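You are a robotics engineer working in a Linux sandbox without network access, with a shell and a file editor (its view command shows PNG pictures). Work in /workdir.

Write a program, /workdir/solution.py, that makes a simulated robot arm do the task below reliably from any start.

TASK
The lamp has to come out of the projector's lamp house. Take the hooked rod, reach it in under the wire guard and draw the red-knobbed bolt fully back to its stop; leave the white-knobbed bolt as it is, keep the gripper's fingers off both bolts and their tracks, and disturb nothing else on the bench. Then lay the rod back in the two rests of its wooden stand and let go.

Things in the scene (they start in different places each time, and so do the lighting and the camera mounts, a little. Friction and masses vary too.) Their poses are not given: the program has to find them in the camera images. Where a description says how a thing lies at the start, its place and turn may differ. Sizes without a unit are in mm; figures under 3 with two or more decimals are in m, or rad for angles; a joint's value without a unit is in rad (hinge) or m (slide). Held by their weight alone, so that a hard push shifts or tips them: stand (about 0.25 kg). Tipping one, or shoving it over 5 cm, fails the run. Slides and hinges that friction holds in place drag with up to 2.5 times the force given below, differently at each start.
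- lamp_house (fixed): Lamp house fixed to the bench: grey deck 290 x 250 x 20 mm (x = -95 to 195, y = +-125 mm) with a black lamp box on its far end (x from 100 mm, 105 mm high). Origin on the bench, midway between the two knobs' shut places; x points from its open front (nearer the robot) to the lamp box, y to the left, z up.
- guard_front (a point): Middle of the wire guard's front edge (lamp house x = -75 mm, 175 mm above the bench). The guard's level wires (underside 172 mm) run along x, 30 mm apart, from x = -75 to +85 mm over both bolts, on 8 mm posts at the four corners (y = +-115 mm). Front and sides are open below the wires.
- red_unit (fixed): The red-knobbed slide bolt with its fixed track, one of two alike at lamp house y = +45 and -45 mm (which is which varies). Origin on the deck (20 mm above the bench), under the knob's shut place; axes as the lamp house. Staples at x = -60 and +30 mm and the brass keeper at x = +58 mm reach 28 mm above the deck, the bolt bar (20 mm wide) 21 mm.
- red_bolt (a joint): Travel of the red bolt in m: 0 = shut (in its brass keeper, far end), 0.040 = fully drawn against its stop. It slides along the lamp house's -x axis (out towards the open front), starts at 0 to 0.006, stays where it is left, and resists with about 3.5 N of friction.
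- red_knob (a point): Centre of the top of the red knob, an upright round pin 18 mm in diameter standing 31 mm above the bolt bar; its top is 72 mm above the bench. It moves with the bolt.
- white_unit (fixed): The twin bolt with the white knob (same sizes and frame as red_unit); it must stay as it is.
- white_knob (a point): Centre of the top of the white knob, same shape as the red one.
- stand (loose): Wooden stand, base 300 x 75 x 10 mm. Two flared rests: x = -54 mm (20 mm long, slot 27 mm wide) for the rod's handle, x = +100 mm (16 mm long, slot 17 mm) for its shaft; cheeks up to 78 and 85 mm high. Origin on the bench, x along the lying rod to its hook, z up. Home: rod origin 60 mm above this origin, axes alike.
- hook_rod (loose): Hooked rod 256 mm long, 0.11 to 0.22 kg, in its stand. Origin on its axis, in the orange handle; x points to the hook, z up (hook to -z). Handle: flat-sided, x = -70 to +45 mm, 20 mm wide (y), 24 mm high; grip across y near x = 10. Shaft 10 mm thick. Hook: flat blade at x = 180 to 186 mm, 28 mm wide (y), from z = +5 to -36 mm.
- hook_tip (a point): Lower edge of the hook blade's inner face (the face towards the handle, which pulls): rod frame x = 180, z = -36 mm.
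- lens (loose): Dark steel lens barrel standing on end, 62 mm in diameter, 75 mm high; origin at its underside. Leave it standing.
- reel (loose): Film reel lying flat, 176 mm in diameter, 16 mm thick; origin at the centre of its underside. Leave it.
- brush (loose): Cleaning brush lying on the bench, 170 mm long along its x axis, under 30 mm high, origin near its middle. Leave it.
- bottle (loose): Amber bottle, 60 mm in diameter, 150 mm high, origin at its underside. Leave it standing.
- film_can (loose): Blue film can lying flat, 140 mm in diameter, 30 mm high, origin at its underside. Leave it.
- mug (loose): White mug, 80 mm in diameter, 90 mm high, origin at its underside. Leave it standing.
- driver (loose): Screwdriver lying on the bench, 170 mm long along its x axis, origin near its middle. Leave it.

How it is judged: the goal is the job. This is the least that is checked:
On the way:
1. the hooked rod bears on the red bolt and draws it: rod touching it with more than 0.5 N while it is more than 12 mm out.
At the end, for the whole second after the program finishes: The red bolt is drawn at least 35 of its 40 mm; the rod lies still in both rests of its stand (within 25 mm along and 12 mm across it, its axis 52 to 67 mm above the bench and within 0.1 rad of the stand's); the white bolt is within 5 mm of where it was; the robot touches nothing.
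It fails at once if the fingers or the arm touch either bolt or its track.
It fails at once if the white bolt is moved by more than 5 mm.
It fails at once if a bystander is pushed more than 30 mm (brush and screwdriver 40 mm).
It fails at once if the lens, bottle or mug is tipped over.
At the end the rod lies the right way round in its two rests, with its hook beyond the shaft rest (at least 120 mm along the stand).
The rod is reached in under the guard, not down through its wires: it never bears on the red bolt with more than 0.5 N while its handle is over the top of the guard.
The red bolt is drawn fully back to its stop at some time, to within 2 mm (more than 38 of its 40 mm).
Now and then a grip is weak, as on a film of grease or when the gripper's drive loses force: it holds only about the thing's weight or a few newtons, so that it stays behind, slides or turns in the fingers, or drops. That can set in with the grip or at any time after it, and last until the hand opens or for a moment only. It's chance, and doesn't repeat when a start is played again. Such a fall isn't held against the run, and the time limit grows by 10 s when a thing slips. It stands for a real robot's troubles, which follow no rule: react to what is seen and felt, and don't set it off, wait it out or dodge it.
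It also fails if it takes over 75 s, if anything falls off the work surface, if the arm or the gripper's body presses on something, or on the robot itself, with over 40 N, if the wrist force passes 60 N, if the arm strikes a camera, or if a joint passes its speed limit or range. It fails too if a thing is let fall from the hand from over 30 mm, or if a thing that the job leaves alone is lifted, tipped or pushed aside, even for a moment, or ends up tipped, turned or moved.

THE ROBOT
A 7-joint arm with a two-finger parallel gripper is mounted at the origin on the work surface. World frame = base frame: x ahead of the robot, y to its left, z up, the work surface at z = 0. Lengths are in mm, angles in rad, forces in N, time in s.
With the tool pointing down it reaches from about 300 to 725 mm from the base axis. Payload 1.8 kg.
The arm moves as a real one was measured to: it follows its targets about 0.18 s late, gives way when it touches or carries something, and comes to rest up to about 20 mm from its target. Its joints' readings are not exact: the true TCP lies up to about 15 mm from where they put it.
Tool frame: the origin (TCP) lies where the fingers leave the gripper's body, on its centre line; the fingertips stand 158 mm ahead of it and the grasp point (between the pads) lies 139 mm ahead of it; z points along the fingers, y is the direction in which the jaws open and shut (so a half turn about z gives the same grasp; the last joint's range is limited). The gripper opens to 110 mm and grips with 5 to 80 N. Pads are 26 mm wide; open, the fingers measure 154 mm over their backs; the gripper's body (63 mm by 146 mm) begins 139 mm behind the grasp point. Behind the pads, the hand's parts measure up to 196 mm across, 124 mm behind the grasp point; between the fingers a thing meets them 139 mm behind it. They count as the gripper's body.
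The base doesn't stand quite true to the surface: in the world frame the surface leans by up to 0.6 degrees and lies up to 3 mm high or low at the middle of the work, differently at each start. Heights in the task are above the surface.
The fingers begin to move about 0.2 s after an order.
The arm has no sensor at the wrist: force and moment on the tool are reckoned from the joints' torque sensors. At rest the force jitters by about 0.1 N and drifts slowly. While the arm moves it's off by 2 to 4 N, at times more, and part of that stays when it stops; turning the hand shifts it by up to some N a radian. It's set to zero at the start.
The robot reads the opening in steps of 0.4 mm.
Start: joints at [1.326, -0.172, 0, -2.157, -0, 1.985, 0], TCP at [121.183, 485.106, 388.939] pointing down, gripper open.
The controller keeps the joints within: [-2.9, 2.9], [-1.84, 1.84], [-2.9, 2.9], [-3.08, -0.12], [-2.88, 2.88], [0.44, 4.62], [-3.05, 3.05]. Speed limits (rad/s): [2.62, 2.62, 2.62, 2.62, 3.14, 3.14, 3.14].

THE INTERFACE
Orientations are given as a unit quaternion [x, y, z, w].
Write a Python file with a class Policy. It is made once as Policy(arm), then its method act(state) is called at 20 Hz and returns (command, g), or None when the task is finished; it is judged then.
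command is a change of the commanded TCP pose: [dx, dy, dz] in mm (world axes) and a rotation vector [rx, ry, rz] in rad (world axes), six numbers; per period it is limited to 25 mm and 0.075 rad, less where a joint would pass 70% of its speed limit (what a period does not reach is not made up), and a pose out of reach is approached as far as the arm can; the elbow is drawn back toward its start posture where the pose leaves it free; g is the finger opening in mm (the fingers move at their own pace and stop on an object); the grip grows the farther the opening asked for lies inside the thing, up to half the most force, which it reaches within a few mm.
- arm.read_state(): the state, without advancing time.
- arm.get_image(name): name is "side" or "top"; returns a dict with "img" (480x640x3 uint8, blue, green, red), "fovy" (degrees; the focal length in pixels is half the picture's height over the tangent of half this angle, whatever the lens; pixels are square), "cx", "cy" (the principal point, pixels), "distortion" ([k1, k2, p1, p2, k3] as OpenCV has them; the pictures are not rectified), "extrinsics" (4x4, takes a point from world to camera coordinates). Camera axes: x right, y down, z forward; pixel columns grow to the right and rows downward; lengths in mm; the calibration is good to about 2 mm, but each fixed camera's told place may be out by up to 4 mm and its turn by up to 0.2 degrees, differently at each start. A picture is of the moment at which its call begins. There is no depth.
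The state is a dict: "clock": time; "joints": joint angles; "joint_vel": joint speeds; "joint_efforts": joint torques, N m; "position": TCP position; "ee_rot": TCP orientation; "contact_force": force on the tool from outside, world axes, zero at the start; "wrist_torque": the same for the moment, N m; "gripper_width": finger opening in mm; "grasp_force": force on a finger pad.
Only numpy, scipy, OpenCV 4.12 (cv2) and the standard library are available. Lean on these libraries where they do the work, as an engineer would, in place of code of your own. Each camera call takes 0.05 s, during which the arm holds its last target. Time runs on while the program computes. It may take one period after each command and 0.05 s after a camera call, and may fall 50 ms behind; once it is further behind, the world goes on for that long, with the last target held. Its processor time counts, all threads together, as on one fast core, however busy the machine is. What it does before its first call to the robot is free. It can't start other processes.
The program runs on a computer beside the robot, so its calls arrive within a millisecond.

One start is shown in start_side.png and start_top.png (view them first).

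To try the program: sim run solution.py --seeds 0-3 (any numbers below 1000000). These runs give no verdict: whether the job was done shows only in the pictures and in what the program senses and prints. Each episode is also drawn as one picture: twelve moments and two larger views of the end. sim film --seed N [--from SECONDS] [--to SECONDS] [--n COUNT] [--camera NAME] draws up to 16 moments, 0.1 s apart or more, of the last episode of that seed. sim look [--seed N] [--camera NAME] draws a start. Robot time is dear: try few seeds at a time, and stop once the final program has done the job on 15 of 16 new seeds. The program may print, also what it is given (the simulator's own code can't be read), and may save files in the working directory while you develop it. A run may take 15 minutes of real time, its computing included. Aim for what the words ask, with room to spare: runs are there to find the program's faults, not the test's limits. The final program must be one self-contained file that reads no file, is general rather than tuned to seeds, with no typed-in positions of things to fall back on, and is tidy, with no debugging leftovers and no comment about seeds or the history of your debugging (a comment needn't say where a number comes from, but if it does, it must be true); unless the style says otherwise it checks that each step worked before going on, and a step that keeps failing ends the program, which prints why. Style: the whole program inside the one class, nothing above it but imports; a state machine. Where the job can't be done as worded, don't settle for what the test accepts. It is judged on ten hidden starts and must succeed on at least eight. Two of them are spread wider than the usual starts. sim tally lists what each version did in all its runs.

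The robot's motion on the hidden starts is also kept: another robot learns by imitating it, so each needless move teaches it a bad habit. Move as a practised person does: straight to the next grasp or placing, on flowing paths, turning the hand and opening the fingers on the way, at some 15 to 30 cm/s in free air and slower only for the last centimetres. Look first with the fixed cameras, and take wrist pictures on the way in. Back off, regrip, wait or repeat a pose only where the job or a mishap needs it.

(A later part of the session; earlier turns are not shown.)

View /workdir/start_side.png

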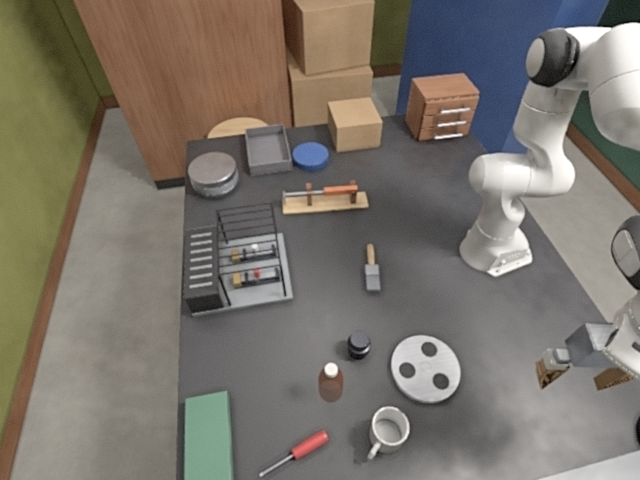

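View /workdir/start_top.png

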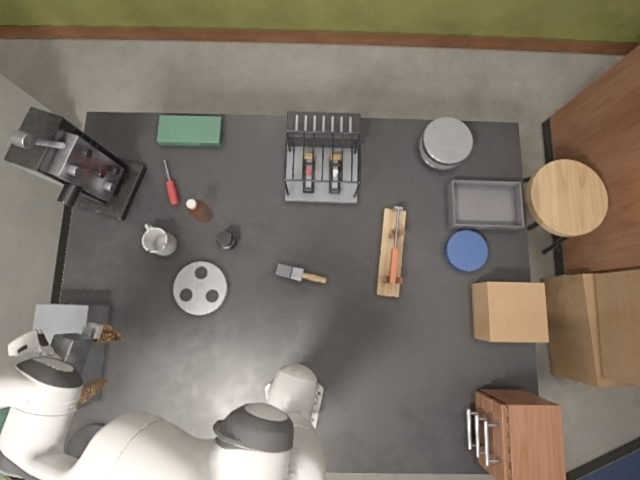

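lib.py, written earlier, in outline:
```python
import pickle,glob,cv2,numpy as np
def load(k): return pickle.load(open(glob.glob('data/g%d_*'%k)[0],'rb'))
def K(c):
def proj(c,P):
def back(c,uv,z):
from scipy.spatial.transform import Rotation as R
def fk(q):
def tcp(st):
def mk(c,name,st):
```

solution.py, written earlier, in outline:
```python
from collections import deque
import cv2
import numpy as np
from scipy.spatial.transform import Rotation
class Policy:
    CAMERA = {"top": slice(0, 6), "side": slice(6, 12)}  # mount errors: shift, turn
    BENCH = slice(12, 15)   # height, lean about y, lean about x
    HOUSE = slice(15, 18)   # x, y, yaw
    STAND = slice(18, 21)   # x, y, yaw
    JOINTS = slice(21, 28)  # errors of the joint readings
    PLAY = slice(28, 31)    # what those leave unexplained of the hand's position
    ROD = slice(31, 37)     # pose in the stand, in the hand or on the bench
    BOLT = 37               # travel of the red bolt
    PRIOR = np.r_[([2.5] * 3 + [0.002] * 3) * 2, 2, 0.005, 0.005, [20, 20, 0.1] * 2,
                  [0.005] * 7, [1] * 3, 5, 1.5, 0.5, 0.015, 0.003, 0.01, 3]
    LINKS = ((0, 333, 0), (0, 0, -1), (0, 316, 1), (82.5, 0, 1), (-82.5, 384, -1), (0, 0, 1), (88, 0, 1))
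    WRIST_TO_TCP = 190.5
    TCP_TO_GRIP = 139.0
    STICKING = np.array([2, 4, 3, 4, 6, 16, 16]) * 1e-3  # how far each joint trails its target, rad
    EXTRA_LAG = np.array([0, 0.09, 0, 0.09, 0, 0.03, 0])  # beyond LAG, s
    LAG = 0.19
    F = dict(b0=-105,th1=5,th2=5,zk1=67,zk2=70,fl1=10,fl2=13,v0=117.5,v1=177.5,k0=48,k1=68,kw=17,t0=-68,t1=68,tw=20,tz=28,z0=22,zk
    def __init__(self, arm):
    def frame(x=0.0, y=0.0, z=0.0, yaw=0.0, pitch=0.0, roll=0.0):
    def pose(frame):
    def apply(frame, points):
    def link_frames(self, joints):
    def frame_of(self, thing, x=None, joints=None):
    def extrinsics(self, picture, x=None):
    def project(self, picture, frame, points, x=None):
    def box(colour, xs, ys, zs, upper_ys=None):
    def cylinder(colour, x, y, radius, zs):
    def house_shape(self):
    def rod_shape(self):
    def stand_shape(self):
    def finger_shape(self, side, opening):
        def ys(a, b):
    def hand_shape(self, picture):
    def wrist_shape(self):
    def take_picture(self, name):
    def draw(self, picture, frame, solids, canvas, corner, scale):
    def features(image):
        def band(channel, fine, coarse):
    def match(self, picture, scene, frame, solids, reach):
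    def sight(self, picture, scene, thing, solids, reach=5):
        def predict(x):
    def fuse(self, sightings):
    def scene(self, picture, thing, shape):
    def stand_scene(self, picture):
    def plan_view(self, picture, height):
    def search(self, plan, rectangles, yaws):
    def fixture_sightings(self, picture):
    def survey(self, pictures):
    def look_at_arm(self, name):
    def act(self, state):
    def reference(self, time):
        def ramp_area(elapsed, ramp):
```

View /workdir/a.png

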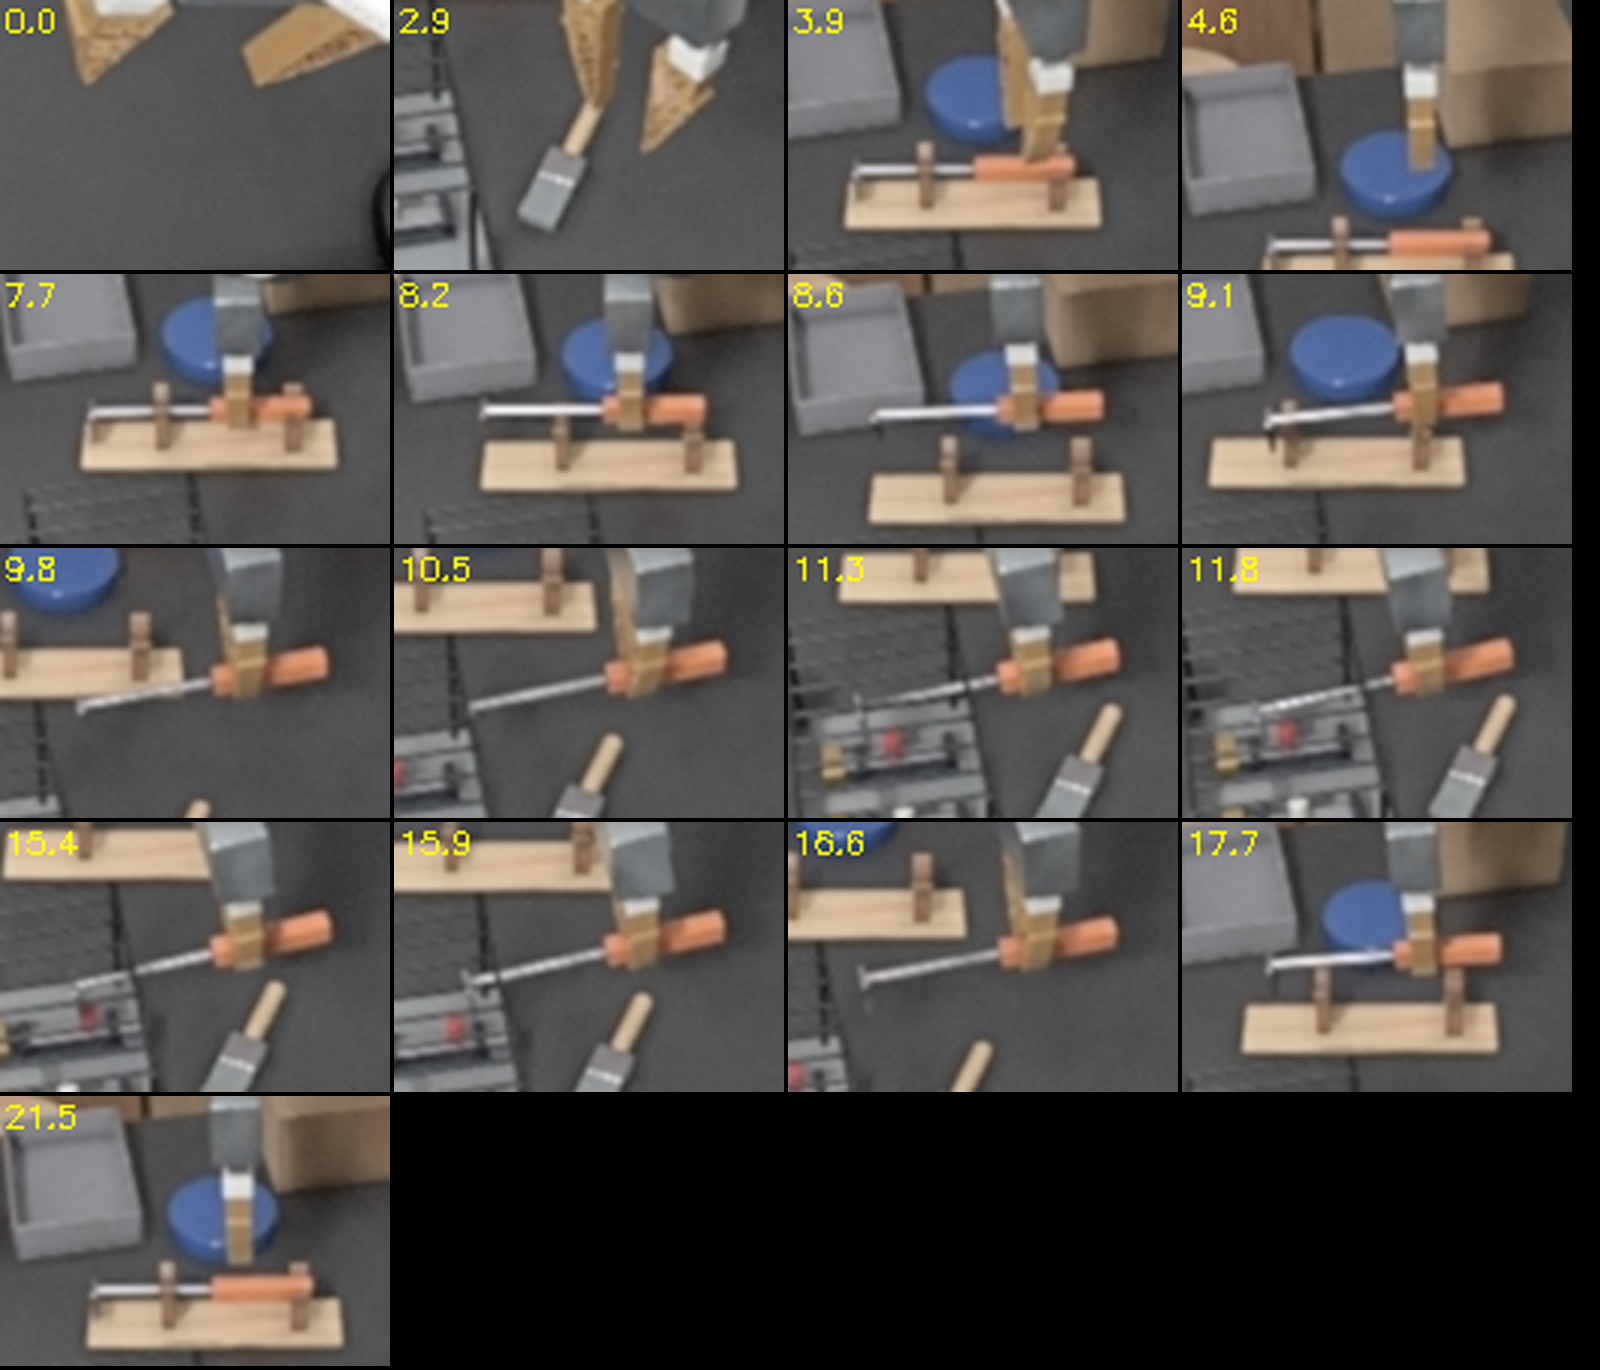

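```bash
cd /workdir; cat > idn2.py <<'E'
from lib import *
import solution
from scipy.optimize import least_squares
from scipy.spatial.transform import Slerp
d=pickle.load(open('runs/r0.pkl','rb'));L=d['L'][:-1]
p=L[0]['st']['position'].copy();r=R.from_quat(L[0]['st']['ee_rot']);P=[];Q=[]
for l in L:
    p=p+l['cmd'][:3];r=R.from_rotvec(l['cmd'][3:])*r;P.append(p);Q.append(r.as_quat())
t=np.array([l['st']['clock'] for l in L]);tc=np.r_[t[1:]-.05,t[-1]];P=np.array(P);sl=Slerp(tc,R.from_quat(Q))
def jac(q,p):
    F=fk(q);return np.array([np.r_[np.cross(f[:3,2],p-f[:3,3])/1000,f[:3,2]] for f in F]).T
S=[l['st'] for l in L];qd=np.array([s['joint_vel'] for s in S]);qdd=np.gradient(qd,t,axis=0)
ok=(np.linalg.norm(qd,axis=1)>.05)&~((t>12.7)&(t<15.4))&(t>1)
J=np.array([jac(s['joints'],s['position']) for s in S]);Jf=np.array([jac(s['joints'],s['position']-83.5*R.from_quat(s['ee_rot']).as_matrix()[:,2]) for s in S])
W=np.r_[[1000]*3,[300]*3]
def err(lag):
    tt=np.clip(t-lag,tc[0],tc[-1])
    return np.c_[(np.array([np.interp(tt,tc,P[:,k]) for k in range(3)]).T-[s['position'] for s in S])/1000,(sl(tt)*R.from_quat([s['ee_rot'] for s in S]).inv()).as_rotvec()]
sg=np.tanh(qd/.015)
for name,C in (('diag',np.tile(np.eye(7),(len(t),1,1))),)+tuple(('hyb%d'%kx,np.linalg.inv(Jf.transpose(0,2,1)@np.diag([kx]*3+[kr]*3)@Jf+np.diag([40,30,50,25,35,25,10]))) for kx,kr in((400,15),(750,15))):
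  for lag in(.05,.1,.13,.16,.19):
    JC=J@C;v=np.einsum('nij,nj->ni',J,qd);vf=np.einsum('nij,nj->ni',Jf,qd)
    ex=[(JC@Jf.transpose(0,2,1)@(vf*m)[...,None]) for m in([1,1,1,0,0,0],[0,0,0,1,1,1])]
    A=np.concatenate([JC*sg[:,None],JC*qd[:,None],*ex,JC*qdd[:,None],np.tile(np.eye(6),(len(t),1,1))],2)
    A=(A*W[:,None])[ok].reshape(-1,A.shape[2]);B=(err(lag)*W)[ok].ravel();h=np.linalg.lstsq(A,B,rcond=None)[0];k=1000 if name=='diag' else 1
    print(name,lag,round((A@h-B).std(),2),h[:7]*k,h[7:14]*k,h[14:16],h[16:23]*k)
i=np.searchsorted(t,13.6);print(err(.15)[i]*1000,err(0)[i+8]*1000)
for kx in(400,750):
    C=np.linalg.inv(Jf[i].T@np.diag([kx]*3+[15]*3)@Jf[i]+np.diag([40,30,50,25,35,25,10]))
    Jh=jac(S[i]['joints'],S[i]['position']+[150,0,-192]);print(J[i]@C@Jh.T@[9,0,0,0,0,0]*1000)
Po=solution.Policy(None);Po.red_y=d['red_y']
for p in d['P']:
    if p['name']=='side' and (p['t']<5 or p['t']>14):
        Po.x=p['x'].copy() if p['t']>0 else d['L'][1]['x'].copy();Po.sensed=p['st'];H=Po.frame_of('house')
        xs=np.arange(-60,20,.5);G=np.stack(np.meshgrid(xs,[-45],np.arange(50,72,3.)),-1)[0];uv=Po.project(p,H,G).reshape(len(xs),-1,2).astype(np.float32)
        im=cv2.remap(p['img'].astype(np.float32),uv,None,cv2.INTER_LINEAR);w=(im[...,2]-im[...,1]).mean(1);w=np.clip(w-.4*w.max(),0,None);print(round(p['t'],1),round((w@xs)/w.sum(),1),end='; ')
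E
python3 idn2.py
```

```text
diag 0.05 2.93 [ 6.1   7.26  7.85  3.89 14.36 15.05 23.33] [241.24 263.47 241.6  272.66 168.57 180.2  157.09] [-0.23  0.01] [10.17 25.07 15.3  20.31  6.21 15.72 13.89]
diag 0.1 2.27 [ 5.52  5.17  6.55  3.   13.94 13.79 23.25] [180.81 224.46 183.93 228.93 124.59 142.62 106.95] [-0.2   0.01] [ 7.14 18.21  8.83 13.41  3.    9.81  8.86]
diag 0.13 2.07 [ 5.29  4.08  6.07  2.6  13.88 13.22 23.33] [146.51 199.59 151.11 201.33  96.23 117.95  75.93] [-0.19  0.01] [ 4.84 14.3   5.73  9.63  1.49  6.61  6.41]
diag 0.16 1.96 [ 5.1   3.09  5.66  2.2  13.71 12.72 23.23] [112.64 174.08 118.57 173.34  68.47  92.23  46.13] [-0.17  0.01] [ 2.88 10.6   3.22  6.13  0.26  3.72  4.44]
diag 0.19 1.92 [ 4.98  2.3   5.39  1.83 13.33 12.35 22.79] [ 79.62 147.3   86.59 144.55  41.88  64.41  18.8 ] [-0.16  0.01] [ 1.57  7.32  1.87  3.19 -0.41  1.46  3.45]
hyb400 0.05 3.0 [1.02 1.1  1.62 0.63 0.77 0.79 0.5 ] [8.03 8.56 9.86 8.14 5.58 3.65 1.38] [58.44  2.98] [1.82 1.82 3.43 1.31 0.29 0.25 0.14]
hyb400 0.1 2.2 [0.9  0.88 1.21 0.56 0.75 0.74 0.5 ] [3.83 7.61 6.99 6.94 4.12 2.69 0.89] [45.41  2.34] [1.27 1.38 2.1  0.77 0.1  0.11 0.09]
hyb400 0.13 1.9 [0.86 0.77 1.05 0.53 0.74 0.72 0.5 ] [1.76 6.99 5.34 6.17 3.19 2.04 0.57] [36.44  1.92] [0.84 1.13 1.48 0.49 0.03 0.04 0.07]
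hyb400 0.16 1.72 [0.82 0.67 0.93 0.5  0.73 0.7  0.5 ] [-0.24  6.35  3.65  5.4   2.28  1.37  0.28] [27.09  1.5 ] [ 0.47  0.89  0.98  0.23 -0.03 -0.03  0.06]
hyb400 0.19 1.65 [0.82 0.6  0.86 0.47 0.7  0.67 0.49] [-2.09  5.65  1.9   4.61  1.44  0.64  0.04] [16.96  1.07] [ 0.22  0.67  0.7   0.02 -0.06 -0.07  0.05]
hyb750 0.05 3.3 [1.68 1.41 2.28 0.73 0.78 0.9  0.49] [2.41 8.99 4.78 8.22 5.85 3.65 1.38] [133.9    3.03] [3.2  2.41 4.33 1.41 0.25 0.17 0.16]
hyb750 0.1 2.41 [1.55 1.14 1.78 0.65 0.76 0.86 0.5 ] [-2.55  8.15  2.01  7.11  4.36  2.56  0.85] [105.69   2.38] [2.13 1.87 2.7  0.75 0.06 0.06 0.1 ]
hyb750 0.13 2.07 [1.49 1.01 1.6  0.62 0.76 0.84 0.5 ] [-4.84  7.61  0.42  6.39  3.43  1.84  0.51] [87.15  1.96] [ 1.37  1.56  1.92  0.42 -0.01  0.    0.07]
hyb750 0.16 1.85 [1.45 0.89 1.45 0.58 0.74 0.83 0.5 ] [-7.02  7.04 -1.22  5.65  2.52  1.1   0.2 ] [68.    1.54] [ 0.74  1.26  1.28  0.11 -0.07 -0.05  0.05]
hyb750 0.19 1.75 [1.46 0.79 1.38 0.55 0.72 0.81 0.49] [-8.96  6.42 -2.94  4.85  1.67  0.32 -0.04] [47.65  1.11] [ 0.33  0.97  0.88 -0.14 -0.11 -0.07  0.05]
[-28.09   4.25  -1.38  20.18  48.09   9.64] [-21.04   6.32  -4.62  29.44  70.89  12.54]
[ 21.21  -0.11   9.59  -6.11 -69.88   0.76]
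[ 15.14  -0.28   5.16  -4.25 -58.47  -0.43]
0.0 -3.6; 2.4 -3.6; 2.9 -3.5; 3.4 -3.3; 3.9 -3.4; 4.1 -3.5; 4.6 -3.5; 14.2 -33.5; 15.4 -36.8; 15.7 -35.3; 15.9 -35.5; 16.1 -35.7; 16.6 -35.7; 17.1 -35.7; 17.7 -35.6; 18.2 -35.6; 21.5 -35.6;
```

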